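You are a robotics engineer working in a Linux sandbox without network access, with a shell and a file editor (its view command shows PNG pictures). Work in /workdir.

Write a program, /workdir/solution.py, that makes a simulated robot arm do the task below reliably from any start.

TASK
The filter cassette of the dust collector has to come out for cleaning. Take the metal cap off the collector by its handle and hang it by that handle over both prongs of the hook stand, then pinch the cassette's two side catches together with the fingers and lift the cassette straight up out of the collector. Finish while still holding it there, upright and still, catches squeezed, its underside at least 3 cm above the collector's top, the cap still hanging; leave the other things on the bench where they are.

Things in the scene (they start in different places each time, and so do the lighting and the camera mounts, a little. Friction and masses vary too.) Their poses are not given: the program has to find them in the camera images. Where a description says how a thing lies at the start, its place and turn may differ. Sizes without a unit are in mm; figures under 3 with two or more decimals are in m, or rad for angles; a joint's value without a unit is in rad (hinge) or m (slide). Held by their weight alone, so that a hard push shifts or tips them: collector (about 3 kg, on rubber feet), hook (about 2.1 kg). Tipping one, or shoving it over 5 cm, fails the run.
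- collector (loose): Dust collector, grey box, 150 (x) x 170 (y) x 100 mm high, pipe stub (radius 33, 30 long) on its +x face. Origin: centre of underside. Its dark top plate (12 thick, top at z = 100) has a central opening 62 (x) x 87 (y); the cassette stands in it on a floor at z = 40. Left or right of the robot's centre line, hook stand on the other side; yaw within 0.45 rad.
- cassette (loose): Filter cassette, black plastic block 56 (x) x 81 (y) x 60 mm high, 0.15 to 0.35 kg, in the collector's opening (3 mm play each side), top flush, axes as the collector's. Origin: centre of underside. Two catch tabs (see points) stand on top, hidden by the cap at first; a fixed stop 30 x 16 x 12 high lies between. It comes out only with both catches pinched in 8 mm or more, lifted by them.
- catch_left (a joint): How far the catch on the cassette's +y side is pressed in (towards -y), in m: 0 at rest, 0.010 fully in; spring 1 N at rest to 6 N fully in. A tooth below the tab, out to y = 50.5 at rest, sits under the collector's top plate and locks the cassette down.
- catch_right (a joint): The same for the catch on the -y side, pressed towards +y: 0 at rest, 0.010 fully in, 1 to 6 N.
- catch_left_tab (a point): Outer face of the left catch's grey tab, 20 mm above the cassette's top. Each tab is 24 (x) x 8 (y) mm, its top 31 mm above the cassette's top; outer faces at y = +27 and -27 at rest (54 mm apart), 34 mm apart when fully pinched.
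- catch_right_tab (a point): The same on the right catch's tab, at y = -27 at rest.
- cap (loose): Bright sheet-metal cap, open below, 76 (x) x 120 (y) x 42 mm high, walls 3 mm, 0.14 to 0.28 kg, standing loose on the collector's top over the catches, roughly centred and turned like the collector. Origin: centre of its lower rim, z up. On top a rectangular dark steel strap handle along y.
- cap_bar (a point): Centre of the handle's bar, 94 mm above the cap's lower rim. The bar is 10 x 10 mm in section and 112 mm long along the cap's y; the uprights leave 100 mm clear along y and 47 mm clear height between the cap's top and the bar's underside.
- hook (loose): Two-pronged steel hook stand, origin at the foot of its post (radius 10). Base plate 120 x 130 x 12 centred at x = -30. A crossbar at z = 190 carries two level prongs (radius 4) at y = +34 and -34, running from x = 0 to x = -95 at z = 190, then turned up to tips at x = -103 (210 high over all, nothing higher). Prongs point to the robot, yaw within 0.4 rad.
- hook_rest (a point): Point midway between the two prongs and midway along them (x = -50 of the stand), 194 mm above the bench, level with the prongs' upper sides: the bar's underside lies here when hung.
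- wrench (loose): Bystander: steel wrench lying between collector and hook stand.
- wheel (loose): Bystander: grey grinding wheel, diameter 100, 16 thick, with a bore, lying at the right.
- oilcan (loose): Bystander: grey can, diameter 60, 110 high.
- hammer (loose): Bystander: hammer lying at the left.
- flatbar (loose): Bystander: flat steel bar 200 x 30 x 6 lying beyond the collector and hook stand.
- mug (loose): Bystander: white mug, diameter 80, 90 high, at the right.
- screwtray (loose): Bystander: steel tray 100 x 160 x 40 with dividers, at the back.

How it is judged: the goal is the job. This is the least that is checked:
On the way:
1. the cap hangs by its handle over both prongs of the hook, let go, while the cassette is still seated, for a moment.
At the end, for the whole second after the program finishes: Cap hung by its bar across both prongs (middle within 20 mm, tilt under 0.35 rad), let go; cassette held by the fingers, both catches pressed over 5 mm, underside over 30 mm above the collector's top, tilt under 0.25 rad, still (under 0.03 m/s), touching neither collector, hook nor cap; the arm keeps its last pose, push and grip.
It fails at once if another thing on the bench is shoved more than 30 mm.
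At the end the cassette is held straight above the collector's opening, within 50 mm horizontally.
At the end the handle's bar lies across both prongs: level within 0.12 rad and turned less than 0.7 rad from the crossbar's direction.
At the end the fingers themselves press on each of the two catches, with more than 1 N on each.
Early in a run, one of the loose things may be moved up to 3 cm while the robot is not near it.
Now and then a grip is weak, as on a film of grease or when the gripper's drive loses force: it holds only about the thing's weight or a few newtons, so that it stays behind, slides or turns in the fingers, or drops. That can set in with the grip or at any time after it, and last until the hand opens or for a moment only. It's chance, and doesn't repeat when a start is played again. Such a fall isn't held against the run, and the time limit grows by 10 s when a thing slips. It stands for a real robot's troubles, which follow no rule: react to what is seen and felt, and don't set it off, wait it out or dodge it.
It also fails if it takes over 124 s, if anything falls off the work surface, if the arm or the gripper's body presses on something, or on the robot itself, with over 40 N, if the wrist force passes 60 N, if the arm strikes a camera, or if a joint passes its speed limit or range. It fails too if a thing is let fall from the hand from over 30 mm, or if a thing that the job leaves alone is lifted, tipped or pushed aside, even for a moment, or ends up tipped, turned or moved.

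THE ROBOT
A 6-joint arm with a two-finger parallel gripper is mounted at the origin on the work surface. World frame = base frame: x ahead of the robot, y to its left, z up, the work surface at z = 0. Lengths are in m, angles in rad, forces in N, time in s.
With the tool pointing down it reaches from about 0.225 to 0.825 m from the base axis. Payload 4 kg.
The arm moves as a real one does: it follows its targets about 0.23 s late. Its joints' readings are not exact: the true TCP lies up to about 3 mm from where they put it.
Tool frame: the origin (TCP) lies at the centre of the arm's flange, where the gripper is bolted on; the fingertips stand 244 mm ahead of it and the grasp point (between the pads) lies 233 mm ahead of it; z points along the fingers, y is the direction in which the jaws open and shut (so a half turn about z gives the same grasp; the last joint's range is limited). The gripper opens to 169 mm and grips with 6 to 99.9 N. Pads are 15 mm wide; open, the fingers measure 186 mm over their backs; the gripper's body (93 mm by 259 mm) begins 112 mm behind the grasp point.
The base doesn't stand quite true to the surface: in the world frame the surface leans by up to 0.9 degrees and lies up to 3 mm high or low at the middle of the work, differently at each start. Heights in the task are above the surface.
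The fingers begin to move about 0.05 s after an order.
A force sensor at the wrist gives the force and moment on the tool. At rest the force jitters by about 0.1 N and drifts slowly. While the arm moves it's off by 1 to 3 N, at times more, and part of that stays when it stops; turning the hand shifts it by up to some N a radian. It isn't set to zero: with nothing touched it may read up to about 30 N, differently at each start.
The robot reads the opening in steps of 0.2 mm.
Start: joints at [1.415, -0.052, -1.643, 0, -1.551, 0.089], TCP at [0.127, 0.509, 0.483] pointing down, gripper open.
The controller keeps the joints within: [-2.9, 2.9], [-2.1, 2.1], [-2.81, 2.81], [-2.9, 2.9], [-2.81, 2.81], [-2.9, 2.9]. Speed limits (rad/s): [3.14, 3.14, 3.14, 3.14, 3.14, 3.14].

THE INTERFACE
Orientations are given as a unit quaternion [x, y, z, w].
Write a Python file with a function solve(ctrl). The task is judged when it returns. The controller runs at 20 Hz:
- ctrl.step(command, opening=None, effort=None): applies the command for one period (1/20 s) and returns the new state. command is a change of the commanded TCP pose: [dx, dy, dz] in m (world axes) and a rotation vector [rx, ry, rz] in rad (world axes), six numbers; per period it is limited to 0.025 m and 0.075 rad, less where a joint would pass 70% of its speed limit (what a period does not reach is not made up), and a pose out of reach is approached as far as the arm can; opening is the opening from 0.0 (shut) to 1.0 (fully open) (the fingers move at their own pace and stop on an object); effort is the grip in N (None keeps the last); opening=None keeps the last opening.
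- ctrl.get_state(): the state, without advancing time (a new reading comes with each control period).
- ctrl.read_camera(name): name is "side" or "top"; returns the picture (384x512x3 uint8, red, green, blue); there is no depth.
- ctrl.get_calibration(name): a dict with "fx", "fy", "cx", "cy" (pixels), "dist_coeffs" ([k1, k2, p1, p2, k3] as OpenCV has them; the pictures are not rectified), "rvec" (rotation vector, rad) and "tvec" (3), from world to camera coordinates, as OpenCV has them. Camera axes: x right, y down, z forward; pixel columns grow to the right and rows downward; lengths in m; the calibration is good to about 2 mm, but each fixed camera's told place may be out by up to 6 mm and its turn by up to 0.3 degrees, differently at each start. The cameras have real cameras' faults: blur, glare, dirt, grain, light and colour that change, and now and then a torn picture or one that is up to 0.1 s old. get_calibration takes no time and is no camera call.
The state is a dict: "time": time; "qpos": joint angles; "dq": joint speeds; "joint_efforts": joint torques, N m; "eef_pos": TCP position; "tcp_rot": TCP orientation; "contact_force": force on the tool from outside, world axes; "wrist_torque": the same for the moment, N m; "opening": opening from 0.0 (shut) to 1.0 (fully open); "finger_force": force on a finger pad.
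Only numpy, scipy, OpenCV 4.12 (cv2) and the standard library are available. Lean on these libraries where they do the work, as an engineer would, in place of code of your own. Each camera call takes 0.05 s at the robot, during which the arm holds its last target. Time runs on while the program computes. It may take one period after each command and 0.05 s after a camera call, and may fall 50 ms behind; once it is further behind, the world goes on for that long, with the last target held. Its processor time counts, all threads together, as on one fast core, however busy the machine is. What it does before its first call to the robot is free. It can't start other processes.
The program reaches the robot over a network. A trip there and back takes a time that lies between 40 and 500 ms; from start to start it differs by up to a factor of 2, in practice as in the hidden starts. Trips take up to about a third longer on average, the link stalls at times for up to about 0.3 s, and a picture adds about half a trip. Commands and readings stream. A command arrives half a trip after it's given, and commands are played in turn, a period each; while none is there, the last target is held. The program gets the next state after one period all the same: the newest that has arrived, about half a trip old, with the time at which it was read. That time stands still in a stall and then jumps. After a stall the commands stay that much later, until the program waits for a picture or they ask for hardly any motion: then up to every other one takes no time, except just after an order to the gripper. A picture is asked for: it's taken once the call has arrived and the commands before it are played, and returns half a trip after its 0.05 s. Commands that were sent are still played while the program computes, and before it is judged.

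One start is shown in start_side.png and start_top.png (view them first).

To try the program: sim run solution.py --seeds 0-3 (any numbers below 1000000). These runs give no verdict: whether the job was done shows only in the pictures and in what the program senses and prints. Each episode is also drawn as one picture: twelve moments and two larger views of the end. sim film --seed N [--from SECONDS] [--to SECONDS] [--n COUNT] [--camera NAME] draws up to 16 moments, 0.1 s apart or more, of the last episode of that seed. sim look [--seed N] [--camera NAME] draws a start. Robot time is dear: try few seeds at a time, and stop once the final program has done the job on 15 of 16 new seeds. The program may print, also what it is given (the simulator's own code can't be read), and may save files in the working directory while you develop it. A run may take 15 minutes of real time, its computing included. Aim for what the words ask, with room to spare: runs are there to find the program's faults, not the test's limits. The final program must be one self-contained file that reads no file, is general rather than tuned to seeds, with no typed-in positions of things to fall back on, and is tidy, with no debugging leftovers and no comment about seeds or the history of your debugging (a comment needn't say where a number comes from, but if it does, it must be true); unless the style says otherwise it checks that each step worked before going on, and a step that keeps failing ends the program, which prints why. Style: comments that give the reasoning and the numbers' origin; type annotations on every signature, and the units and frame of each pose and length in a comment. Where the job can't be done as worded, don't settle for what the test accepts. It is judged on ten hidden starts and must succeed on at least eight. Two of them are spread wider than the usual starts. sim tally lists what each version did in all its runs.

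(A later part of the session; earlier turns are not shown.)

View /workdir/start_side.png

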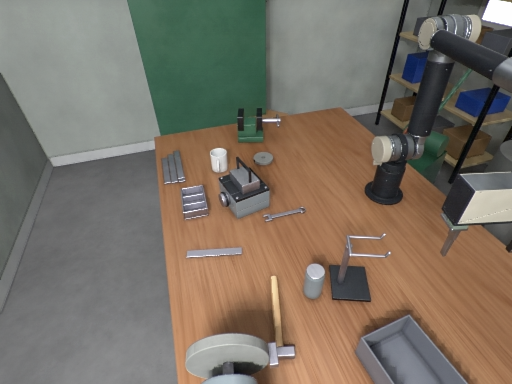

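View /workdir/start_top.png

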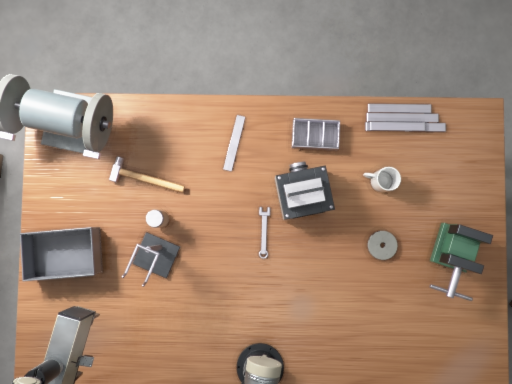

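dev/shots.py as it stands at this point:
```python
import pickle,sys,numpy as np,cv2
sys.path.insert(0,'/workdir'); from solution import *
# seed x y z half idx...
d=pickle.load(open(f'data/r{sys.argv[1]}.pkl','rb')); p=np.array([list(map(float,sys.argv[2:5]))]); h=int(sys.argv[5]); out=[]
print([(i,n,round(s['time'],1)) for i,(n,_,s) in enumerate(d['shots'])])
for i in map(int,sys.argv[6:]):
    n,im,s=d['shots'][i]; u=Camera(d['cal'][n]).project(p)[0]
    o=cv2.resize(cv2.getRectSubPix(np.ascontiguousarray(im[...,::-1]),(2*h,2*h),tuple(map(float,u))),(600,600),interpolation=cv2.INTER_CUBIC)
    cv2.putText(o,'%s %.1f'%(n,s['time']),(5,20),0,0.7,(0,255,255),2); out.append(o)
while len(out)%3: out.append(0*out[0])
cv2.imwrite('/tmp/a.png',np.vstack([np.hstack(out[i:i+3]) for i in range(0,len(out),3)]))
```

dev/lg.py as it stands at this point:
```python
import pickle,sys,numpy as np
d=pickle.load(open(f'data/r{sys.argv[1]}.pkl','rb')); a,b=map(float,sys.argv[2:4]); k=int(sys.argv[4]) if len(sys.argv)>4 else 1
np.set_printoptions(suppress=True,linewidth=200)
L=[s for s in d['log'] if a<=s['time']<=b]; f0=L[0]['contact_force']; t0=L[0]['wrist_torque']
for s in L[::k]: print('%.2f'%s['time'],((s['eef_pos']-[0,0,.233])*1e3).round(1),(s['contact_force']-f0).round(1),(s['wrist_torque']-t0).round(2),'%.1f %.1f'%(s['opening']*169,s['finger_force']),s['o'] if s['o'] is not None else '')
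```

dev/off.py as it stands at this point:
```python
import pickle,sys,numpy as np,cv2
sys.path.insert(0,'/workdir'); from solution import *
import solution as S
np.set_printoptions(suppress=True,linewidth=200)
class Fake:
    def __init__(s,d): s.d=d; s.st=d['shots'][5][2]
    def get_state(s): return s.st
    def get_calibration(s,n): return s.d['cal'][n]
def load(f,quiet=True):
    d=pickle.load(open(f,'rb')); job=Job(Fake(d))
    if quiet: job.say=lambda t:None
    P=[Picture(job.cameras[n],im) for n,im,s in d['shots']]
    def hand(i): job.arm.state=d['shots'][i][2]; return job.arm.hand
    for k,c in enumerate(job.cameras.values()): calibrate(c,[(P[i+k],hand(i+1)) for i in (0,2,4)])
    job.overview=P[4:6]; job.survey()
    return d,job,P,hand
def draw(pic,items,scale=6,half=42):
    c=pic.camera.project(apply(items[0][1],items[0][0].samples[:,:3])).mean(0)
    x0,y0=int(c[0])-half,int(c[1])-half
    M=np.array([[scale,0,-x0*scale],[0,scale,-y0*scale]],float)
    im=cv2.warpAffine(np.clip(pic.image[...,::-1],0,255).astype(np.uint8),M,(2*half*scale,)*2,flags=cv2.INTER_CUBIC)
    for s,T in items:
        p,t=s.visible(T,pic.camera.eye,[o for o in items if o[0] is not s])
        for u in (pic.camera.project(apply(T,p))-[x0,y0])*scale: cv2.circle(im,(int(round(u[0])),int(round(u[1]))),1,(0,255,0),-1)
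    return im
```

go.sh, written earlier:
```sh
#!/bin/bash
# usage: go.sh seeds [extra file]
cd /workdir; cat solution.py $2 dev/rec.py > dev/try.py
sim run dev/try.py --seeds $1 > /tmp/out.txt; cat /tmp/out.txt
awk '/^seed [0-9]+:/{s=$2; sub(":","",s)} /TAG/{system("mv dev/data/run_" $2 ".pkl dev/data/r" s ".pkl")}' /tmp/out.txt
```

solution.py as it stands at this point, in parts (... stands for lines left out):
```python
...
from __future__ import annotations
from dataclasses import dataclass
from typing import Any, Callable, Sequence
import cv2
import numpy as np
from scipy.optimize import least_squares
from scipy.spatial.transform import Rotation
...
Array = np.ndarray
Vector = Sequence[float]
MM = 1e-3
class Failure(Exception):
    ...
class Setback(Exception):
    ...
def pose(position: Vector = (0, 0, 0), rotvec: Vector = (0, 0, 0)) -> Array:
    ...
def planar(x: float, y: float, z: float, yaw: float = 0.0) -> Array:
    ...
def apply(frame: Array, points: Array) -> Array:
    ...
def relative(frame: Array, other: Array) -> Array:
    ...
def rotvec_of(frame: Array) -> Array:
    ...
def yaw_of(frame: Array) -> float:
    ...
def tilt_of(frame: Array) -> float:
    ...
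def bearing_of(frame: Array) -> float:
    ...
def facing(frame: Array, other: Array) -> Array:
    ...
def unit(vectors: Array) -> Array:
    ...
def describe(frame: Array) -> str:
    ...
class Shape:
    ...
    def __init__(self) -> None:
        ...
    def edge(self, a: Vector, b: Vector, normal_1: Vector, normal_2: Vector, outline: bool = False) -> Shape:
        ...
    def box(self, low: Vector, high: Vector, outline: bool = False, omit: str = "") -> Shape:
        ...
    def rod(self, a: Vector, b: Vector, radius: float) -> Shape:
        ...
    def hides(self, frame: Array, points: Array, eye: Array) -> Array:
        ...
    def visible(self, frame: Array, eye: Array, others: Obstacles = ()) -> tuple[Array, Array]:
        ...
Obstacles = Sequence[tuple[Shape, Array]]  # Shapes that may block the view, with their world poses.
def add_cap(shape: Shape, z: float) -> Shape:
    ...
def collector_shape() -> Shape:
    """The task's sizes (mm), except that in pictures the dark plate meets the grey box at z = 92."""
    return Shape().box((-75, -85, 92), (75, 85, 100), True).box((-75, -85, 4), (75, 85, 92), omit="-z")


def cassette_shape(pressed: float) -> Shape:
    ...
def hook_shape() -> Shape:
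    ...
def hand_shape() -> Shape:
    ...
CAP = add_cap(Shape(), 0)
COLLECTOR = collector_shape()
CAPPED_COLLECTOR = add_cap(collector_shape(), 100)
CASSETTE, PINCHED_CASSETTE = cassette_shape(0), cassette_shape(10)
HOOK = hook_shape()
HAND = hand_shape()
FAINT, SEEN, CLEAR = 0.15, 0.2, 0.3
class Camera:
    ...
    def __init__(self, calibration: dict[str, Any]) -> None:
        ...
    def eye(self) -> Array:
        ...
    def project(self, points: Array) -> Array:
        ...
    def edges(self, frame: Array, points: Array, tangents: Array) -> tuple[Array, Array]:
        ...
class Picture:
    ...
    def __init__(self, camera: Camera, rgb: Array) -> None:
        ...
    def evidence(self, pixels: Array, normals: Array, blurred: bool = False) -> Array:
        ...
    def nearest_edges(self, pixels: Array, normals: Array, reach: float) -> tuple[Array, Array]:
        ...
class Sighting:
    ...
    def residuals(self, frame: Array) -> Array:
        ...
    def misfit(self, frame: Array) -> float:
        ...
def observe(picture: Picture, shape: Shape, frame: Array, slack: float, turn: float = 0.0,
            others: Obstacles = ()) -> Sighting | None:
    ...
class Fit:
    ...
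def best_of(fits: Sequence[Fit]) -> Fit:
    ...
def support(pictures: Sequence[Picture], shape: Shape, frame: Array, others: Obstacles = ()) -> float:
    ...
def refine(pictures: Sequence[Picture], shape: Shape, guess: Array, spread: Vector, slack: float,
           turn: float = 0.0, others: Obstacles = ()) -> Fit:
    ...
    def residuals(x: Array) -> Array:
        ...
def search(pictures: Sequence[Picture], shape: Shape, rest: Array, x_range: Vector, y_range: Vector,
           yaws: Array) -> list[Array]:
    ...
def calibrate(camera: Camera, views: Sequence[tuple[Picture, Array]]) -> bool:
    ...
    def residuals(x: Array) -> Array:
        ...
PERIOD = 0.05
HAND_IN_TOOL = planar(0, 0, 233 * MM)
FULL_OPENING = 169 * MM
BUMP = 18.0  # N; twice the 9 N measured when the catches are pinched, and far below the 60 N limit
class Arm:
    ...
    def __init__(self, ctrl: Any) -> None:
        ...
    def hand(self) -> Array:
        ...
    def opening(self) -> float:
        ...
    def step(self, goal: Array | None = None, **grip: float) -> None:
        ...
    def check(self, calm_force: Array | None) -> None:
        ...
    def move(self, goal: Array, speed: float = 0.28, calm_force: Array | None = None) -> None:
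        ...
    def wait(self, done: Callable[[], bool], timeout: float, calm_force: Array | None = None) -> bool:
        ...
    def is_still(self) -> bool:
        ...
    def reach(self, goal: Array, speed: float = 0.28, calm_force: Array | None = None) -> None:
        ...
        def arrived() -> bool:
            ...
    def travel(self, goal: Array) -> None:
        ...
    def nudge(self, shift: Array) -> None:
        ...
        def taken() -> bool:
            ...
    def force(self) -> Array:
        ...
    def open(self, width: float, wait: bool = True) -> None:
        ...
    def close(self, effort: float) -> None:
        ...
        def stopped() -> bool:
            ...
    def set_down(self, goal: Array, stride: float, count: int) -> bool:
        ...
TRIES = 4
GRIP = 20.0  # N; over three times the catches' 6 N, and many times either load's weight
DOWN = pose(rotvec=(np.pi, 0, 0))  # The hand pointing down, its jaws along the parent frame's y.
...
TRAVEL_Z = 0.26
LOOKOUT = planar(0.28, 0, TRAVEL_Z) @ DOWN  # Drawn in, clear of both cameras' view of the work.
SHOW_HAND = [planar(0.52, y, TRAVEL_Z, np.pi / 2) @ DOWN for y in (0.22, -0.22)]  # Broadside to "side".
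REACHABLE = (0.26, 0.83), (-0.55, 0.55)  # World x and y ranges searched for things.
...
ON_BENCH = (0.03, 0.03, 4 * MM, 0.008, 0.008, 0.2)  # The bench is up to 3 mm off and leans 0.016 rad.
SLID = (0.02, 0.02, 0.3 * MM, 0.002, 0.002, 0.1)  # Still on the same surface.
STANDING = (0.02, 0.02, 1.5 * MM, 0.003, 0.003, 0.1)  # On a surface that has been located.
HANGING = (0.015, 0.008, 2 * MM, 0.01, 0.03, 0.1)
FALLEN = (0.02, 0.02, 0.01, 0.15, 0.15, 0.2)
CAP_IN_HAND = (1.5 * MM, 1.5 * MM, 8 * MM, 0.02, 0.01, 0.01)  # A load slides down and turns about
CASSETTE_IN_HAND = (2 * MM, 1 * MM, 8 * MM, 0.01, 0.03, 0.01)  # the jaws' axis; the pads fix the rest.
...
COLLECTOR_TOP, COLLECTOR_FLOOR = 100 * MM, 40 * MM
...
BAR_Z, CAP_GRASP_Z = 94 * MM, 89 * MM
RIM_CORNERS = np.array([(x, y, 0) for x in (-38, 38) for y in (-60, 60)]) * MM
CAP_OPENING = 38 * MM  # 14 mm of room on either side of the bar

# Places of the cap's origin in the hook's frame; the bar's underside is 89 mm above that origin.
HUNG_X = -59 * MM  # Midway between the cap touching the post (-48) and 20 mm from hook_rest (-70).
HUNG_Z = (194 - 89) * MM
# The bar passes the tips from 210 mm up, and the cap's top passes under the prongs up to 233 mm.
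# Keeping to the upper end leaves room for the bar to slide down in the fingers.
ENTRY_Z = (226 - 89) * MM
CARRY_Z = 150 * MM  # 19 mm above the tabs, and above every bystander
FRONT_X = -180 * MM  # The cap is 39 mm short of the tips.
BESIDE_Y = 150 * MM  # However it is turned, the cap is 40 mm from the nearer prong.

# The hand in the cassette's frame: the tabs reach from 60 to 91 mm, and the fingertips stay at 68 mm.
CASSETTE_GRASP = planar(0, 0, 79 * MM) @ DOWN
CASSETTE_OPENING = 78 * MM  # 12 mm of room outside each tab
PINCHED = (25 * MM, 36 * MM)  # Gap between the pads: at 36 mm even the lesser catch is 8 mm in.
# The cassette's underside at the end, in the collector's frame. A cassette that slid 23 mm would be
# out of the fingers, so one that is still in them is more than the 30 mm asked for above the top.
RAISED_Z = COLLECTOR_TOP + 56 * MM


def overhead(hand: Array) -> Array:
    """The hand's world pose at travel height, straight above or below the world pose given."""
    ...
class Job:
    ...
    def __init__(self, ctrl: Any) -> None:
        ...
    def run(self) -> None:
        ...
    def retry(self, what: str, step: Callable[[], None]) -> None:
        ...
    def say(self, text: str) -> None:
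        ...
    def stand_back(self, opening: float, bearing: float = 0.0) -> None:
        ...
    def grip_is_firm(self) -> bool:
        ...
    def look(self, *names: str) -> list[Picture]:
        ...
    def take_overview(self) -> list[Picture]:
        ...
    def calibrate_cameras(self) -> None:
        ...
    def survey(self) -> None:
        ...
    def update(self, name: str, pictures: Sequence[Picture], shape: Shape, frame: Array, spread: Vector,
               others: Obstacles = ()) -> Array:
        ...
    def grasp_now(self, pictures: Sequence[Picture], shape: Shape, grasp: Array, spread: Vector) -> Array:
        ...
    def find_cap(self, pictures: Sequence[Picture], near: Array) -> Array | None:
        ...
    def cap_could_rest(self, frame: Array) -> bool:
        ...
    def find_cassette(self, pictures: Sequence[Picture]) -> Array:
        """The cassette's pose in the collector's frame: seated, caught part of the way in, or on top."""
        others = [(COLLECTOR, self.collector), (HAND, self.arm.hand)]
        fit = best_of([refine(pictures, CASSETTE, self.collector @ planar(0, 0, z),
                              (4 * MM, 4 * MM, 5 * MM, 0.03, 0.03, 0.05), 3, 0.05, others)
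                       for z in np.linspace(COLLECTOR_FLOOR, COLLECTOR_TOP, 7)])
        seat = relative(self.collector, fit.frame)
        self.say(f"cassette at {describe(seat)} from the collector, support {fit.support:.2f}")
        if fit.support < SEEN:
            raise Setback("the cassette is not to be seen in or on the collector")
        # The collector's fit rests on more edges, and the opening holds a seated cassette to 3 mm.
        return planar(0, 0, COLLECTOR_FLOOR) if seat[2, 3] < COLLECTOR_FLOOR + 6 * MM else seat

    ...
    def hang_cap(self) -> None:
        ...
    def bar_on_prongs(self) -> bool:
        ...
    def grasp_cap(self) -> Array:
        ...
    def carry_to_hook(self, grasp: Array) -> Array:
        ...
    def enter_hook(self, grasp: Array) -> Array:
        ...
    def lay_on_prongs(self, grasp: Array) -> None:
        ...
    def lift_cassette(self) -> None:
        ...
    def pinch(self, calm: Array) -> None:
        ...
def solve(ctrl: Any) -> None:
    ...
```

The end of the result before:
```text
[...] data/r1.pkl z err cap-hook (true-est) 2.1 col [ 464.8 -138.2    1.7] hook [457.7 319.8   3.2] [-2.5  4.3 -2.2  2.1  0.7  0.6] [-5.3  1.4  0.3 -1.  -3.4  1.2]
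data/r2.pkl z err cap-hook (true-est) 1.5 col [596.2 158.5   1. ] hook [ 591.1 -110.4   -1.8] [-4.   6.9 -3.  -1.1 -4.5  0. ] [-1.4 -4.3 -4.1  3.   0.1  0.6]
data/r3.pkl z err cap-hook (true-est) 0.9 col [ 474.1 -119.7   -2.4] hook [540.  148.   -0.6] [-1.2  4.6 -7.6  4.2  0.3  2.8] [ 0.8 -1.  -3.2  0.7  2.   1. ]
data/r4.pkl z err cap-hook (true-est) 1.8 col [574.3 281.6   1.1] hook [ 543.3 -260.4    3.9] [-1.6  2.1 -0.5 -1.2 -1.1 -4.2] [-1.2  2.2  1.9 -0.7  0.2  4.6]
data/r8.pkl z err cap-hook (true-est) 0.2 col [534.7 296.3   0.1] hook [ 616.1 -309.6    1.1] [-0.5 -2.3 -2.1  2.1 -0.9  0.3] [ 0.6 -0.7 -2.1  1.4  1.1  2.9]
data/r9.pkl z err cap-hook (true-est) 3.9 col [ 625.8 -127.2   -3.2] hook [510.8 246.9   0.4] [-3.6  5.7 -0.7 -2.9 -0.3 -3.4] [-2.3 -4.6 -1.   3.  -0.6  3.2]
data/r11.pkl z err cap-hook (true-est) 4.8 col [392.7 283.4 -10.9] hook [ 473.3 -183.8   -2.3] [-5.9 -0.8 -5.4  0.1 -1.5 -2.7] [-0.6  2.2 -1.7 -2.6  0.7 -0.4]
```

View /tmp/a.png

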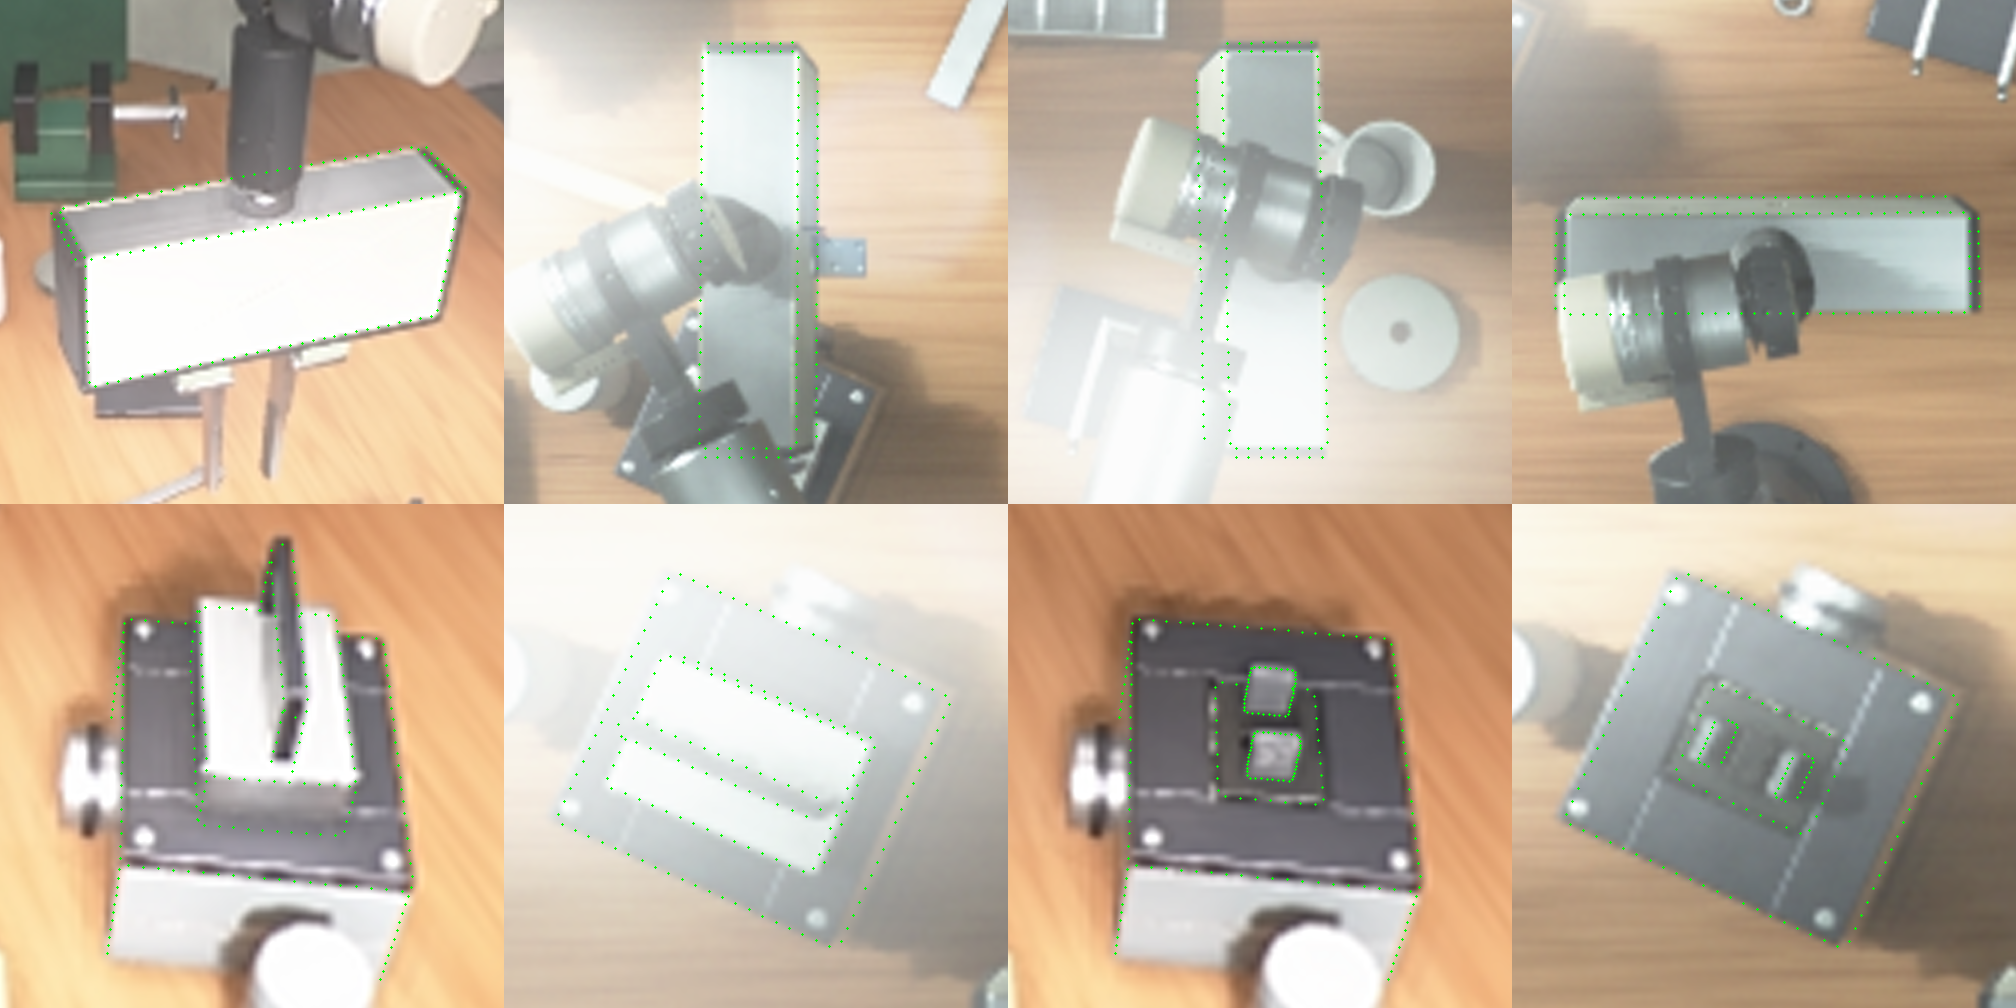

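```bash
cd /workdir; python3 - <<'E'
s=open('solution.py').read()
def rep(a,b):
    global s
    assert s.count(a)==1,(s.count(a),a); s=s.replace(a,b)
rep("meets the grey box at z = 92.","meets the grey box near z = 91.")
rep("box((-75, -85, 92), (75, 85, 100), True).box((-75, -85, 4), (75, 85, 92)","box((-75, -85, 91), (75, 85, 100), True).box((-75, -85, 4), (75, 85, 91)")
rep("""# Keeping to the upper end leaves room for the bar to slide down in the fingers.
ENTRY_Z = (226 - 89) * MM""","""# A little above the middle leaves more room for the bar to slide down in the fingers.
ENTRY_Z = (224 - 89) * MM""")
rep("""the fingertips stay at 68 mm.
CASSETTE_GRASP = planar(0, 0, 79 * MM)""","""the fingertips stay at 69 mm.
CASSETTE_GRASP = planar(0, 0, 80 * MM)""")
rep("slid 23 mm would","slid 22 mm would")
rep('''        # The collector's fit rests on more edges, and the opening holds a seated cassette to 3 mm.
        return planar(0, 0, COLLECTOR_FLOOR) if seat[2, 3] < COLLECTOR_FLOOR + 6 * MM else seat''',
'''        if seat[2, 3] < COLLECTOR_TOP - 0.015 and tilt_of(seat) < 0.06:
            # The opening holds it to 3 mm of the middle, and the collector's fit rests on more edges.
            return planar(0, 0, max(seat[2, 3], COLLECTOR_FLOOR))
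        return seat''')
open('solution.py','w').write(s)
E
cat > dev/inject.py <<'E'

# ---- development only: drop the load T s after the n-th close order
PLAN={'56862':[(1,2.9)],'82744':[(1,3.6)],'50703':[(1,5.0)],'93365':[(2,3.0)]}
class _Inj:
    def __init__(s,c):
        s.c=c; tag='%05d'%(abs(c.get_calibration('top')['tvec'][2])*1e7%1e5); s.plan=list(PLAN.get(tag,[])); s.n=0; s.k=0; s.left=0; s.closed=False; s.w=0
    def __getattr__(s,a): return getattr(s.c,a)
    def step(s,cmd,opening=None,effort=None):
        if opening is not None:
            s.closed=opening==0; s.left=0
            if s.closed: s.n+=1; s.k=0
        s.k+=1
        if s.closed and s.plan and s.plan[0][0]==s.n and s.k*0.05>=s.plan[0][1]:
            st=s.c.get_state(); s.plan.pop(0); s.left=7; opening=(0.016 if st['opening']<0.1 else 0.058)/0.169; print('INJECT',st['time'])
        elif s.left:
            s.left-=1
            if not s.left: opening=0.0
        return s.c.step(cmd,opening,effort)
_solve0=solve
def solve(ctrl): _solve0(_Inj(ctrl))
E
dev/go.sh 0-3 dev/inject.py | grep -v -e printed -e TAG
```

```text
seed 0: ran (73.33 s, 6.37 s of it while the program computed)
  peaks (forces smoothed over 0.04 s; joint_speed as a share of its limit): {'wrist_N': 4.0, 'joint_speed': 0.54}
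     12.5 s  hook at (555.9, -113.8, 2.9) mm, yaw 0.18, tilt 0.00, support 0.50
     12.5 s  collector at (435.6, 144.3, 5.0) mm, yaw -0.43, tilt 0.00, support 0.46
     12.5 s  cap at (435.1, 149.1, 104.4) mm, yaw -0.39, tilt 0.00, support 0.63
          DBG the cap (-0.3, 1.0, -0.0) mm, yaw -0.00, tilt 0.00 0.56 0.56
    INJECT 21.4917
     28.9 s  cap at (-160.8, 51.5, 18.7) mm, yaw 0.68, tilt 0.09 from the hook, support 0.33
     28.9 s  hanging the cap, try 1: it slipped out of the fingers
          DBG the cap (0.4, -1.3, -0.0) mm, yaw 0.10, tilt 0.00 0.24 0.23
     42.2 s  cap at (-160.8, 51.7, 18.8) mm, yaw 0.68, tilt 0.09 from the hook, support 0.33
     42.2 s  hanging the cap, try 2: the fingers closed to 0.4 mm, not on the 10 mm bar
          DBG the cap (-0.4, -2.2, -0.0) mm, yaw 0.08, tilt 0.00 0.24 0.23
     56.5 s  cap at (-160.7, 51.6, 18.8) mm, yaw 0.68, tilt 0.10 from the hook, support 0.33
     56.5 s  hanging the cap, try 3: the fingers closed to 0.4 mm, not on the 10 mm bar
          DBG the cap (0.1, -0.1, -0.0) mm, yaw 0.07, tilt 0.00 0.25 0.23
     70.6 s  cap at (-160.7, 51.5, 18.8) mm, yaw 0.68, tilt 0.10 from the hook, support 0.33
     70.6 s  hanging the cap, try 4: the fingers closed to 0.4 mm, not on the 10 mm bar
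     70.6 s  giving up: hanging the cap failed 4 times
seed 1: ran (32.89 s, 4.17 s of it while the program computed)
  peaks (forces smoothed over 0.04 s; joint_speed as a share of its limit): {'wrist_N': 3.43, 'joint_speed': 0.55}
     11.2 s  hook at (457.7, 319.8, 3.2) mm, yaw -0.08, tilt 0.01, support 0.45
     11.2 s  collector at (465.0, -138.0, 2.5) mm, yaw 0.41, tilt 0.00, support 0.47
     11.2 s  cap at (468.3, -140.6, 102.0) mm, yaw 0.36, tilt 0.00, support 0.49
          DBG the cap (-0.1, 1.2, -0.0) mm, yaw -0.01, tilt 0.00 0.35 0.34
    INJECT 22.1833
     27.9 s  cap at (45.4, -458.3, 99.0) mm, yaw 0.44, tilt 0.01 from the hook, support 0.01
     30.1 s  cap at (45.4, -458.3, 99.0) mm, yaw 0.44, tilt 0.01 from the hook, support 0.00
     30.1 s  giving up: it slipped out of the fingers, and no upright cap is to be seen near there
seed 2: ran (74.02 s, 1.85 s of it while the program computed)
  peaks (forces smoothed over 0.04 s; joint_speed as a share of its limit): {'wrist_N': 7.57, 'joint_speed': 0.55}
     13.4 s  hook at (591.2, -110.3, -1.7) mm, yaw -0.36, tilt 0.01, support 0.42
     13.4 s  collector at (596.2, 158.5, 1.8) mm, yaw -0.37, tilt 0.00, support 0.52
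     13.4 s  cap at (598.4, 157.1, 100.8) mm, yaw -0.31, tilt 0.00, support 0.57
          DBG the cap (-0.3, 1.1, -0.0) mm, yaw -0.00, tilt 0.00 0.51 0.51
    INJECT 24.9667
          DBG the load (1.3, 0.2, -9.2) mm, yaw 0.00, tilt 0.01 0.15 0.15
          DBG the hook (-0.2, 0.6, 0.0) mm, yaw 0.00, tilt 0.00 0.45 0.45
     31.8 s  cap at (-235.0, 4.5, -6.6) mm, yaw -3.11, tilt 0.02 from the hook, support 0.51
     31.8 s  hanging the cap, try 1: it slipped out of the fingers
          DBG the cap (-0.6, 0.0, -0.0) mm, yaw -0.01, tilt 0.00 0.45 0.45
          DBG the load (-0.1, -0.3, 3.4) mm, yaw -0.00, tilt 0.00 0.43 0.42
          DBG the hook (-0.2, 0.6, 0.0) mm, yaw 0.00, tilt 0.00 0.45 0.45
     61.9 s  cap at (-56.7, -0.3, 103.5) mm, yaw 0.01, tilt 0.02 from the hook, support 0.43
          DBG the collector (0.1, -0.1, 0.0) mm, yaw 0.00, tilt 0.00 0.56 0.57
     61.9 s  cassette at (1.5, 1.0, 40.9) mm, yaw -0.01, tilt 0.00 from the collector, support 0.38
     68.6 s  tabs pinched to 31.3 mm with 20.0 N
          DBG the load (3.0, 0.0, -2.0) mm, yaw 0.00, tilt 0.01 0.3 0.26
     72.3 s  done: the cap hangs and the cassette is held above the collector
seed 3: ran (58.79 s, 1.68 s of it while the program computed)
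  peaks (forces smoothed over 0.04 s; joint_speed as a share of its limit): {'wrist_N': 9.35, 'joint_speed': 0.54}
     12.0 s  hook at (540.0, 148.0, -0.6) mm, yaw -0.28, tilt 0.01, support 0.47
     12.0 s  collector at (474.2, -119.7, -1.8) mm, yaw 0.07, tilt 0.01, support 0.42
     12.0 s  cap at (473.1, -119.0, 97.3) mm, yaw 0.05, tilt 0.01, support 0.50
          DBG the cap (0.5, 0.2, -0.0) mm, yaw -0.00, tilt 0.00 0.42 0.42
          DBG the load (0.7, -0.3, -3.1) mm, yaw -0.00, tilt 0.01 0.36 0.32
          DBG the hook (0.1, -0.1, -0.0) mm, yaw -0.00, tilt 0.00 0.49 0.49
     34.0 s  cap at (-58.4, 1.4, 104.4) mm, yaw -0.01, tilt 0.00 from the hook, support 0.40
          DBG the collector (0.2, -0.1, -0.0) mm, yaw 0.00, tilt 0.00 0.53 0.53
     34.0 s  cassette at (-2.0, -2.6, 37.9) mm, yaw 0.00, tilt 0.01 from the collector, support 0.57
     40.0 s  tabs pinched to 31.3 mm with 20.0 N
    INJECT 41.9833
          DBG the load (0.0, 0.0, 0.0) mm, yaw 0.00, tilt 0.00 -0.03 -0.03
     43.5 s  lifting the cassette, try 1: it slipped out of the fingers
          DBG the collector (0.2, -0.1, -0.0) mm, yaw 0.00, tilt 0.00 0.5 0.5
     48.0 s  cassette at (0.3, -0.5, 58.0) mm, yaw -0.00, tilt 0.00 from the collector, support 0.36
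     53.9 s  tabs pinched to 31.1 mm with 20.0 N
          DBG the load (0.5, -0.1, -1.9) mm, yaw -0.00, tilt 0.01 0.26 0.22
     57.1 s  done: the cap hangs and the cassette is held above the collector
seed 0 drawn, picture: /workdir/pics/film_42_0.png
seed 1 drawn, picture: /workdir/pics/film_42_1.png
seed 2 drawn, picture: /workdir/pics/film_42_2.png
seed 3 drawn, picture: /workdir/pics/film_42_3.png
4 run
```

```bash
cd /workdir/dev; python3 shots.py 0 .39 -.05 .05 50 7 8 9; cp /tmp/a.png /tmp/b.png; python3 shots.py 1 .33 .15 .05 70 7 8 9; python3 -c "
import cv2,numpy as np
cv2.imwrite('/tmp/a.png',np.vstack([cv2.imread('/tmp/b.png'),cv2.imread('/tmp/a.png')]))"; python3 lg.py 0 20.5 22.6 2; python3 lg.py 1 21.5 23.4 2; cd ..; sim film --seed 1 --from 22.2 --to 23.7 --n 16
```

View /tmp/a.png

```text
[(0, 'side', 3.6), (1, 'top', 4.2), (2, 'side', 7.9), (3, 'top', 8.4), (4, 'side', 11.9), (5, 'top', 12.5), (6, 'side', 16.6), (7, 'side', 28.2), (8, 'top', 28.9), (9, 'side', 32.7), (10, 'side', 41.6), (11, 'top', 42.2), (12, 'side', 46.9), (13, 'side', 55.9), (14, 'top', 56.5), (15, 'side', 61.0), (16, 'side', 70.0), (17, 'top', 70.6)]
[(0, 'side', 3.5), (1, 'top', 4.0), (2, 'side', 7.0), (3, 'top', 7.5), (4, 'side', 10.8), (5, 'top', 11.2), (6, 'side', 16.7), (7, 'side', 27.5), (8, 'top', 27.9), (9, 'side', 29.6), (10, 'top', 30.1)]
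20.55 [435.2 148.1 241. ] [0. 0. 0.] [0. 0. 0.] 9.8 20.0 
20.64 [435.1 148.1 242. ] [ 0.2  0.  -0.3] [-0. -0. -0.] 9.8 20.0 
20.73 [435.1 148.1 242.5] [-0.1  0.4 -0.3] [0.   0.   0.01] 9.8 20.0 
20.83 [435.1 148.1 242.7] [-0.1  0.2  0.1] [0. 0. 0.] 9.8 20.0 
20.95 [435.1 148.1 242.9] [-0.1  0.3 -0.2] [ 0.    0.01 -0.  ] 9.8 20.0 
21.03 [435.1 148.1 243. ] [-0.1  0.3 -0.2] [-0.    0.01 -0.01] 9.8 20.0 
21.15 [435.1 148.  243. ] [-0.   0.4 -0.2] [0.01 0.01 0.01] 9.8 20.0 
21.24 [435.1 148.  243.1] [-0.1  0.3 -0.1] [ 0.01  0.01 -0.01] 9.8 20.0 
21.34 [435.1 148.  243.1] [-0.1  0.4 -0.2] [ 0.03  0.02 -0.01] 9.8 20.0 
21.43 [434.8 147.3 243.9] [ 0.4  1.5 -1. ] [ 0.09 -0.01 -0.01] 9.8 20.0 
21.53 [432.1 141.9 245.1] [-0.6  1.9  0.2] [ 0.15 -0.05 -0.01] 9.8 20.0 0.09467455621301775
21.64 [425.5 129.8 245.2] [ 0.7  2.9 -0.2] [ 0.18 -0.06 -0.01] 9.8 20.0 
21.74 [416.3 112.8 245.4] [ 0.6  1.9 -0. ] [ 0.15 -0.07 -0.03] 9.8 20.0 
21.85 [403.9  89.8 245.6] [2.  0.5 1.9] [ 0.09 -0.05  0.01] 9.8 20.0 
21.95 [391.4  66.9 245.8] [0.2 1.1 2.4] [ 0.05 -0.01  0.  ] 10.8 0.0 
22.04 [379.7  46.4 246.3] [-0.5 -0.   3.6] [ 0.05 -0.03  0.01] 15.3 0.0 
22.14 [368.8  26.2 246.3] [-0.   0.2  2.1] [0.06 0.01 0.01] 15.9 0.0 
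22.22 [362.3  15.1 246.2] [-0.9 -1.6  2.6] [-0.02  0.02  0.01] 16.1 0.0 
22.33 [356.1   4.4 246.1] [-0.1  0.6  2.8] [0.11 0.02 0.01] 10.6 0.0 
22.44 [354.4  -2.5 245.9] [-1.2  0.6  2.4] [0.13 0.   0.01] 1.2 0.0 0.22485207100591714
22.55 [354.9 -13.8 245.1] [-0.9  0.7  1.9] [ 0.2  -0.03  0.01] 0.4 0.0 
21.53 [ 456.  -118.5  243.6] [0. 0. 0.] [0. 0. 0.] 9.8 20.0 
21.62 [ 447.4 -103.9  243.8] [ 0.3 -1.5 -1.1] [0.02 0.01 0.01] 9.8 20.0 
21.73 [434.8 -82.2 244.1] [ 0.9 -1.6  1.7] [ 0.02  0.02 -0.02] 9.8 20.0 
21.83 [421.  -58.7 244.5] [ 1.1 -0.3  0.5] [ 0.05  0.03 -0.02] 9.8 20.0 
21.93 [405.6 -32.6 244.8] [ 1.6  0.5 -1. ] [ 0.06  0.03 -0.03] 9.8 20.0 
22.03 [388.9  -4.8 245.2] [ 0.4  0.5 -1.1] [ 0.08  0.03 -0.02] 9.8 20.0 
22.13 [371.5  23.7 245.4] [ 1.3  1.  -1.4] [ 0.11  0.04 -0.04] 9.8 20.0 
22.23 [354.3  52.  245.6] [ 1.5  0.7 -0.4] [ 0.13  0.08 -0.05] 9.8 20.0 0.09467455621301775
22.31 [341.7  72.9 245.7] [ 1.5 -0.  -1. ] [ 0.12  0.08 -0.07] 9.8 20.0 
22.43 [323.  103.5 245.8] [ 1.  -0.1 -0.4] [ 0.13  0.1  -0.06] 9.8 20.0 
22.52 [308.7 126.4 245.9] [-0.1  0.5  0. ] [ 0.2   0.11 -0.08] 9.8 20.0 
22.63 [295.4 147.5 246.3] [-0.6  0.1  2.4] [ 0.19  0.12 -0.09] 14.9 0.0 
22.73 [285.6 162.9 246.4] [ 0.  -0.1  1.8] [ 0.19  0.13 -0.08] 15.9 0.0 
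22.83 [278.5 173.8 246.5] [-0.   1.7  2.1] [ 0.2   0.14 -0.1 ] 16.1 0.0 
22.93 [274.3 180.3 246.5] [0.5 1.3 2.3] [ 0.17  0.11 -0.11] 12.0 0.0 
23.03 [272.3 185.3 245.1] [-0.5 -0.2  1.3] [ 0.02  0.15 -0.1 ] 1.6 0.0 
23.11 [272.6 191.3 244. ] [-0.9 -0.2  0.1] [ 0.05  0.13 -0.1 ] 0.4 0.0 
23.23 [274.5 209.1 244. ] [ 0.2 -0.5  1.8] [ 0.04  0.09 -0.09] 0.4 0.0 
23.32 [276.2 227.4 244.1] [-1.1  0.   1.9] [ 0.05  0.08 -0.09] 0.4 0.0 
picture: /workdir/pics/part_0_1.png
```

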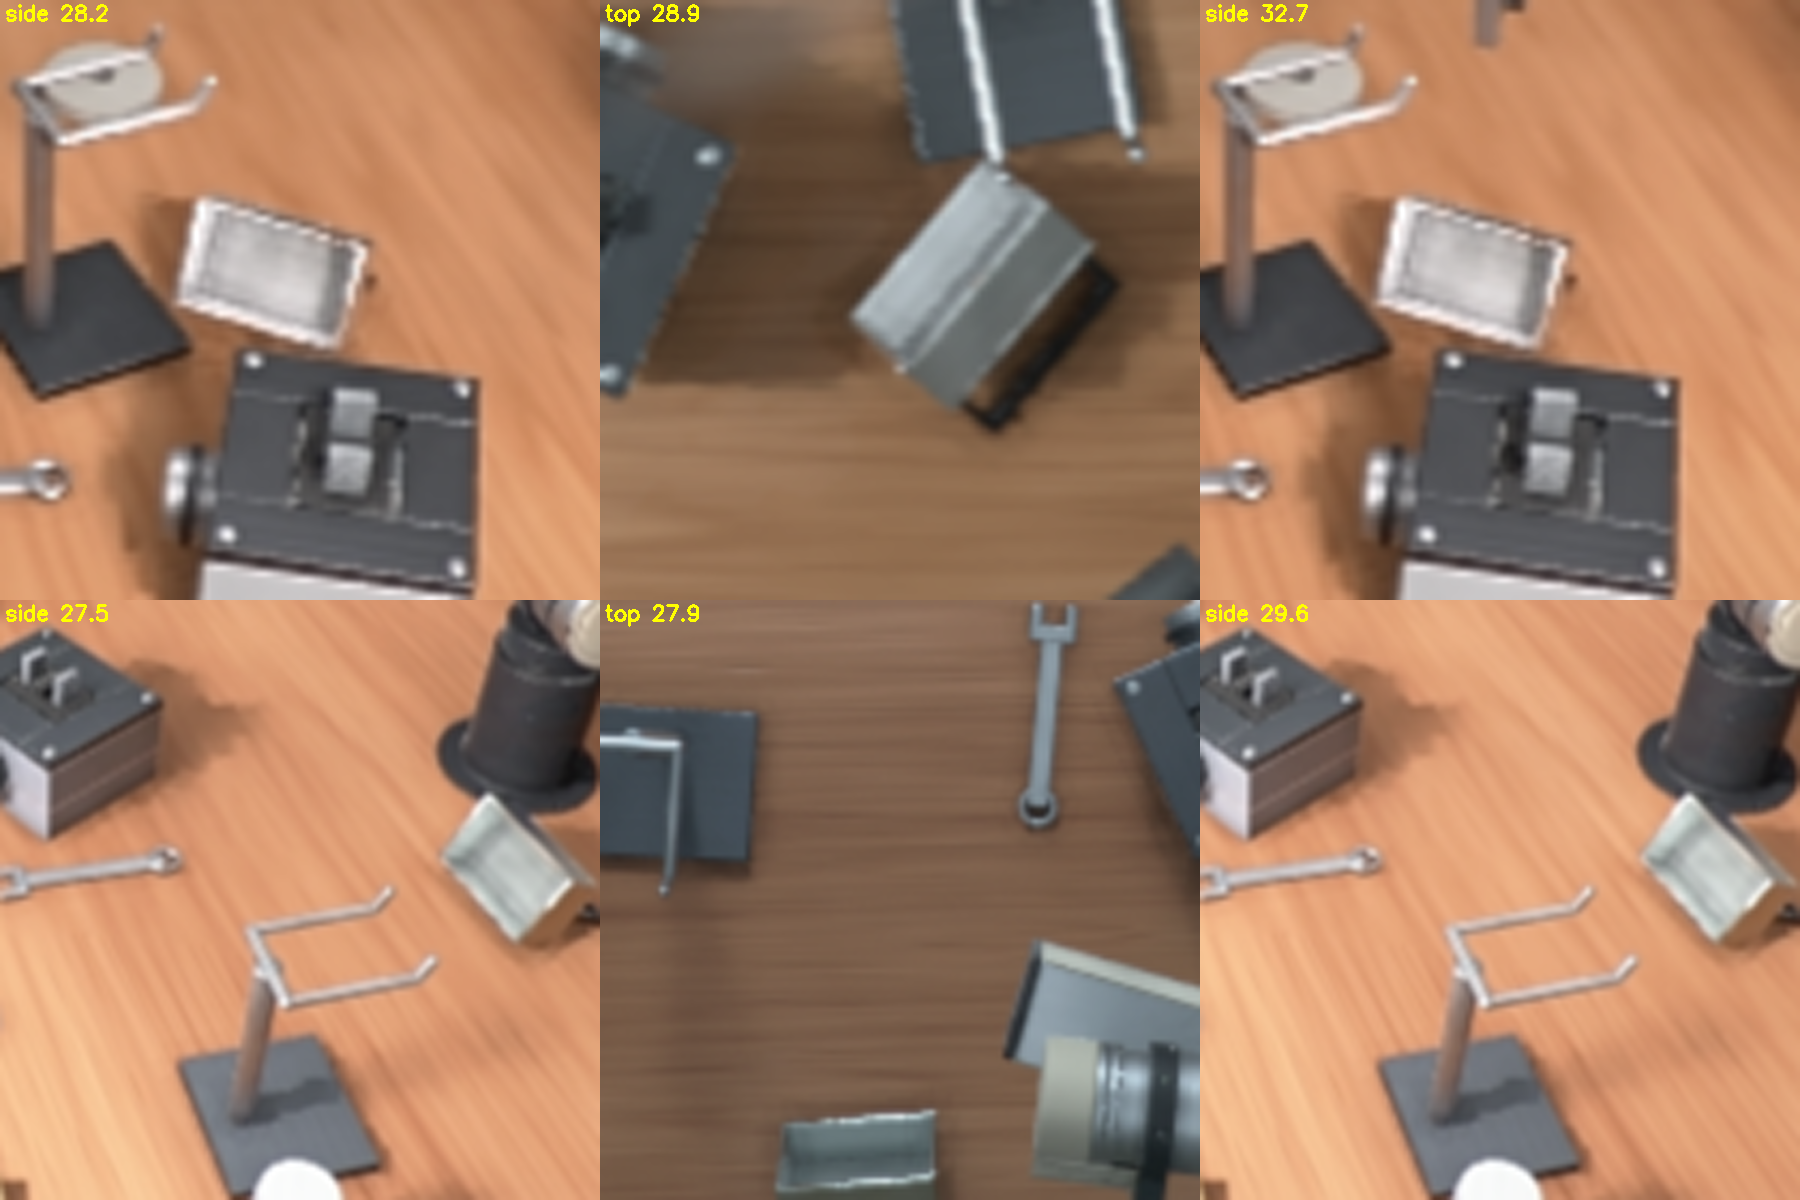

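```bash
cd /workdir; dev/go.sh 20-27 | grep -v -e printed -e TAG -e drawn -e "DBG the [ch]"
```

```text
seed 20: ran (51.01 s, 1.43 s of it while the program computed)
  peaks (forces smoothed over 0.04 s; joint_speed as a share of its limit): {'wrist_N': 12.61, 'joint_speed': 0.55}
     11.4 s  hook at (534.3, 74.6, 1.3) mm, yaw 0.38, tilt 0.01, support 0.47
     11.4 s  collector at (429.2, -309.6, -2.7) mm, yaw 0.00, tilt 0.00, support 0.41
     11.4 s  cap at (427.4, -312.8, 100.1) mm, yaw 0.06, tilt 0.00, support 0.47
          DBG the load (-0.8, 0.8, 1.4) mm, yaw -0.00, tilt 0.01 0.38 0.34
     37.7 s  cap at (-59.7, 3.1, 103.0) mm, yaw -0.01, tilt 0.00 from the hook, support 0.38
     37.7 s  cassette at (0.0, 2.6, 42.8) mm, yaw 0.01, tilt 0.02 from the collector, support 0.34
     45.9 s  tabs pinched to 31.5 mm with 19.9 N
          DBG the load (0.8, -0.1, 0.5) mm, yaw -0.00, tilt 0.02 0.22 0.21
     49.3 s  done: the cap hangs and the cassette is held above the collector
seed 21: ran (48.48 s, 1.53 s of it while the program computed)
  peaks (forces smoothed over 0.04 s; joint_speed as a share of its limit): {'wrist_N': 6.83, 'joint_speed': 0.55}
     12.2 s  hook at (529.1, -84.8, 4.1) mm, yaw -0.31, tilt 0.01, support 0.42
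     12.2 s  collector at (603.0, 114.9, 2.3) mm, yaw -0.37, tilt 0.00, support 0.53
     12.2 s  cap at (605.8, 120.4, 101.7) mm, yaw -0.40, tilt 0.00, support 0.52
          DBG the load (0.4, -0.2, 4.1) mm, yaw -0.00, tilt 0.01 0.27 0.23
     36.6 s  cap at (-58.2, -0.0, 106.6) mm, yaw -0.01, tilt 0.01 from the hook, support 0.39
     36.6 s  cassette at (2.5, 0.8, 41.6) mm, yaw 0.00, tilt 0.01 from the collector, support 0.35
     43.2 s  tabs pinched to 31.3 mm with 19.9 N
          DBG the load (-0.5, -0.0, -0.1) mm, yaw 0.00, tilt 0.02 0.25 0.24
     46.7 s  done: the cap hangs and the cassette is held above the collector
seed 22: ran (51.6 s, 1.39 s of it while the program computed)
  peaks (forces smoothed over 0.04 s; joint_speed as a share of its limit): {'wrist_N': 7.11, 'joint_speed': 0.55}
     13.3 s  hook at (651.0, 148.7, -1.5) mm, yaw 0.27, tilt 0.00, support 0.48
     13.3 s  collector at (646.9, -164.0, -4.3) mm, yaw 0.14, tilt 0.00, support 0.49
     13.3 s  cap at (651.0, -167.2, 99.4) mm, yaw 0.14, tilt 0.00, support 0.45
          DBG the load (-1.1, 0.6, 0.5) mm, yaw -0.00, tilt 0.01 0.4 0.37
     38.9 s  cap at (-57.3, 1.5, 105.3) mm, yaw 0.00, tilt 0.00 from the hook, support 0.42
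     38.9 s  cassette at (4.0, 1.5, 43.0) mm, yaw 0.01, tilt 0.02 from the collector, support 0.32
     46.1 s  tabs pinched to 31.3 mm with 20.0 N
          DBG the load (0.4, -0.0, -2.9) mm, yaw -0.00, tilt 0.01 0.19 0.16
     49.8 s  done: the cap hangs and the cassette is held above the collector
seed 23: ran (45.69 s, 1.11 s of it while the program computed)
  peaks (forces smoothed over 0.04 s; joint_speed as a share of its limit): {'wrist_N': 7.28, 'joint_speed': 0.55}
     10.8 s  hook at (488.2, -170.4, 5.9) mm, yaw -0.23, tilt 0.01, support 0.53
     10.8 s  collector at (661.9, 173.5, 3.8) mm, yaw -0.34, tilt 0.00, support 0.48
     10.8 s  cap at (663.1, 170.5, 103.0) mm, yaw -0.34, tilt 0.01, support 0.60
          DBG the load (0.9, -0.4, 3.2) mm, yaw -0.00, tilt 0.01 0.33 0.31
     34.4 s  cap at (-59.4, -1.0, 104.8) mm, yaw -0.01, tilt 0.01 from the hook, support 0.43
     34.4 s  cassette at (2.6, 2.6, 42.9) mm, yaw -0.01, tilt 0.01 from the collector, support 0.38
     40.8 s  tabs pinched to 31.1 mm with 20.0 N
          DBG the load (1.7, 0.0, -3.3) mm, yaw -0.00, tilt 0.01 0.33 0.28
     44.1 s  done: the cap hangs and the cassette is held above the collector
seed 24: ran (50.27 s, 2.25 s of it while the program computed)
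  peaks (forces smoothed over 0.04 s; joint_speed as a share of its limit): {'wrist_N': 8.43, 'joint_speed': 0.55}
     11.4 s  hook at (452.3, 250.3, 4.3) mm, yaw -0.34, tilt 0.01, support 0.53
     11.4 s  collector at (602.0, -123.7, -2.5) mm, yaw 0.01, tilt 0.01, support 0.48
     11.4 s  cap at (600.7, -117.2, 99.6) mm, yaw -0.05, tilt 0.01, support 0.52
          DBG the load (0.2, -0.4, -0.8) mm, yaw -0.00, tilt 0.00 0.33 0.32
     37.3 s  cap at (-59.7, 1.0, 102.6) mm, yaw -0.02, tilt 0.00 from the hook, support 0.38
     37.3 s  cassette at (2.6, 2.9, 42.3) mm, yaw 0.00, tilt 0.01 from the collector, support 0.38
     45.3 s  tabs pinched to 31.3 mm with 20.0 N
          DBG the load (2.3, -0.1, -1.6) mm, yaw -0.00, tilt 0.01 0.26 0.2
     48.6 s  done: the cap hangs and the cassette is held above the collector
seed 25: ran (53.72 s, 2.19 s of it while the program computed)
  peaks (forces smoothed over 0.04 s; joint_speed as a share of its limit): {'wrist_N': 7.3, 'joint_speed': 0.55}
     13.1 s  hook at (514.0, -286.2, 2.6) mm, yaw 0.24, tilt 0.00, support 0.47
     13.1 s  collector at (559.1, 253.3, -0.7) mm, yaw -0.12, tilt 0.00, support 0.47
     13.1 s  cap at (560.6, 248.1, 98.4) mm, yaw -0.11, tilt 0.00, support 0.56
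          DBG the load (0.3, -0.3, 0.4) mm, yaw -0.00, tilt 0.00 0.23 0.23
     41.3 s  cap at (-58.8, -1.0, 104.0) mm, yaw 0.00, tilt 0.01 from the hook, support 0.35
     41.3 s  cassette at (0.5, 3.0, 42.1) mm, yaw 0.00, tilt 0.01 from the collector, support 0.40
     48.1 s  tabs pinched to 31.3 mm with 20.0 N
          DBG the load (-1.5, 0.0, -1.1) mm, yaw -0.00, tilt 0.01 0.31 0.29
     51.9 s  done: the cap hangs and the cassette is held above the collector
seed 26: ran (47.75 s, 2.33 s of it while the program computed)
  peaks (forces smoothed over 0.04 s; joint_speed as a share of its limit): {'wrist_N': 6.94, 'joint_speed': 0.55}
     11.8 s  hook at (705.0, -160.2, 0.0) mm, yaw -0.27, tilt 0.01, support 0.47
     11.8 s  collector at (548.5, 283.5, 0.1) mm, yaw 0.19, tilt 0.00, support 0.52
     11.8 s  cap at (549.4, 279.8, 99.9) mm, yaw 0.20, tilt 0.00, support 0.52
          DBG the load (0.2, -0.1, 2.7) mm, yaw 0.00, tilt 0.01 0.39 0.37
     36.1 s  cap at (-58.2, 0.3, 105.8) mm, yaw 0.00, tilt 0.01 from the hook, support 0.40
     36.1 s  cassette at (0.7, 3.5, 43.1) mm, yaw -0.00, tilt 0.02 from the collector, support 0.47
     42.7 s  tabs pinched to 31.1 mm with 20.0 N
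          DBG the load (-1.9, 0.1, -5.4) mm, yaw -0.01, tilt 0.01 0.34 0.23
     45.9 s  the load has moved by (-1.9, 0.1, -5.4) mm, yaw -0.01, tilt 0.01, support 0.34
     46.1 s  done: the cap hangs and the cassette is held above the collector
seed 27: ran (52.83 s, 1.53 s of it while the program computed)
  peaks (forces smoothed over 0.04 s; joint_speed as a share of its limit): {'wrist_N': 7.68, 'joint_speed': 0.55}
     12.9 s  hook at (568.7, 279.9, 6.8) mm, yaw -0.24, tilt 0.01, support 0.49
     12.9 s  collector at (667.4, -112.9, -0.6) mm, yaw -0.16, tilt 0.01, support 0.48
     12.9 s  cap at (672.1, -116.0, 101.6) mm, yaw -0.13, tilt 0.01, support 0.53
          DBG the load (-0.2, -0.4, 0.8) mm, yaw -0.00, tilt 0.00 0.45 0.45
     40.8 s  cap at (-60.3, 0.4, 102.4) mm, yaw -0.02, tilt 0.01 from the hook, support 0.41
     40.8 s  cassette at (3.8, 1.1, 42.6) mm, yaw 0.01, tilt 0.01 from the collector, support 0.38
     47.5 s  tabs pinched to 31.3 mm with 20.0 N
          DBG the load (4.6, -0.1, -0.8) mm, yaw 0.00, tilt 0.00 0.29 0.13
     50.9 s  the load has moved by (4.6, -0.1, -0.8) mm, yaw 0.00, tilt 0.00, support 0.29
     51.1 s  done: the cap hangs and the cassette is held above the collector
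8 run
```

```bash
cd /workdir/dev; cat > t7.py <<'E'
from off import *
import glob,re
fs=[f'data/r{k}.pkl' for k in sys.argv[1:]]
for f in fs:
    d,job,P,hand=load(f); L=d['log']
    def H(s): job.arm.state=s; return job.arm.hand
    cl=[k for k,s in enumerate(L) if s['o']==0.0]; out=[]
    for i in cl:
        j=next((k for k,s in enumerate(L) if k>i and s['o'] is not None and s['o']>0.1),len(L))
        k0=next((k for k in range(i,j) if L[k]['finger_force']>15),None)
        if k0 is None: out.append('never firm'); continue
        ff=[s['finger_force'] for s in L[k0+2:j]]; df=H(L[i])[:3,:3].T@(L[min(k0+3,len(L)-1)]['contact_force']-L[i]['contact_force'])
        out.append('held %.1fs minF %.1f dF %s'%(L[j-1]['time']-L[i]['time'],min(ff),df.round(1)))
    mis=[]
    for k in (0,1):
        for i in (0,2,4):
            h=hand(i+1); o=observe(P[i+k],HAND,h,1.5); mis.append(round(o.misfit(h),2) if o else None)
    print(f,out,mis)
E
python3 t7.py 4 8 9 11 20 21 22 23 24 25 26 27
```

```text
data/r4.pkl ['held 13.3s minF 19.9 dF [-0.2  0.1  0.7]', 'held 4.3s minF 19.9 dF [-0.  -0.6 -7.5]'] [0.21, 0.26, 0.45, 0.39, 0.56, 0.5]
data/r8.pkl ['held 12.8s minF 20.0 dF [-0.7  0.  -0.2]', 'held 4.3s minF 19.9 dF [ 0.3 -0.  -7.5]'] [0.27, 0.26, 0.46, 0.4, 0.47, 0.28]
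data/r9.pkl ['held 15.0s minF 20.0 dF [-0.  -0.2  0.5]', 'held 4.6s minF 20.0 dF [ 0.4 -0.2 -6.3]'] [0.22, 0.28, 0.39, 0.44, 0.43, 0.29]
data/r11.pkl ['held 14.5s minF 20.0 dF [ 0.  -0.3  0.5]', 'held 4.3s minF 20.0 dF [-0.5  0.1 -7.5]'] [0.3, 0.32, 0.42, 0.35, 0.44, 0.38]
data/r20.pkl ['held 14.6s minF 20.0 dF [0.1 0.3 0.6]', 'held 6.2s minF 19.9 dF [  0.5  -5.7 -10.9]'] [0.29, 0.2, 0.38, 0.42, 0.44, 0.29]
data/r21.pkl ['held 12.4s minF 20.0 dF [0.1 0.2 0.3]', 'held 4.6s minF 19.9 dF [ 0.1 -0.2 -6.7]'] [0.23, 0.24, 0.36, 0.48, 0.46, 0.34]
data/r22.pkl ['held 12.7s minF 20.0 dF [-0.  -0.5  0.5]', 'held 4.7s minF 20.0 dF [ 0.4 -0.4 -7. ]'] [0.3, 0.26, 0.49, 0.28, 0.51, 0.33]
data/r23.pkl ['held 12.9s minF 20.0 dF [ 0.3 -0.3  0.5]', 'held 4.4s minF 19.9 dF [ 0.8  0.7 -6.6]'] [0.26, 0.25, 0.41, 0.37, 0.5, 0.26]
data/r24.pkl ['held 13.7s minF 20.0 dF [-0.1  0.2 -0. ]', 'held 6.0s minF 19.9 dF [ 0.3 -3.  -7.2]'] [0.25, 0.27, 0.53, 0.48, 0.42, 0.29]
data/r25.pkl ['held 14.4s minF 20.0 dF [ 0.  -0.1  0.1]', 'held 4.9s minF 19.9 dF [-0.2 -0.9 -6.9]'] [0.21, 0.25, 0.3, 0.32, 0.44, 0.24]
data/r26.pkl ['held 11.1s minF 20.0 dF [0.1 0.3 0.7]', 'held 4.4s minF 19.9 dF [ 0.1  1.  -6.6]'] [0.31, 0.35, 0.4, 0.35, 0.45, 0.32]
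data/r27.pkl ['held 15.3s minF 20.0 dF [-0.1 -0.1  0. ]', 'held 4.6s minF 19.9 dF [ 0.1 -2.  -7.1]'] [0.28, 0.21, 0.4, 0.45, 0.44, 0.32]
```

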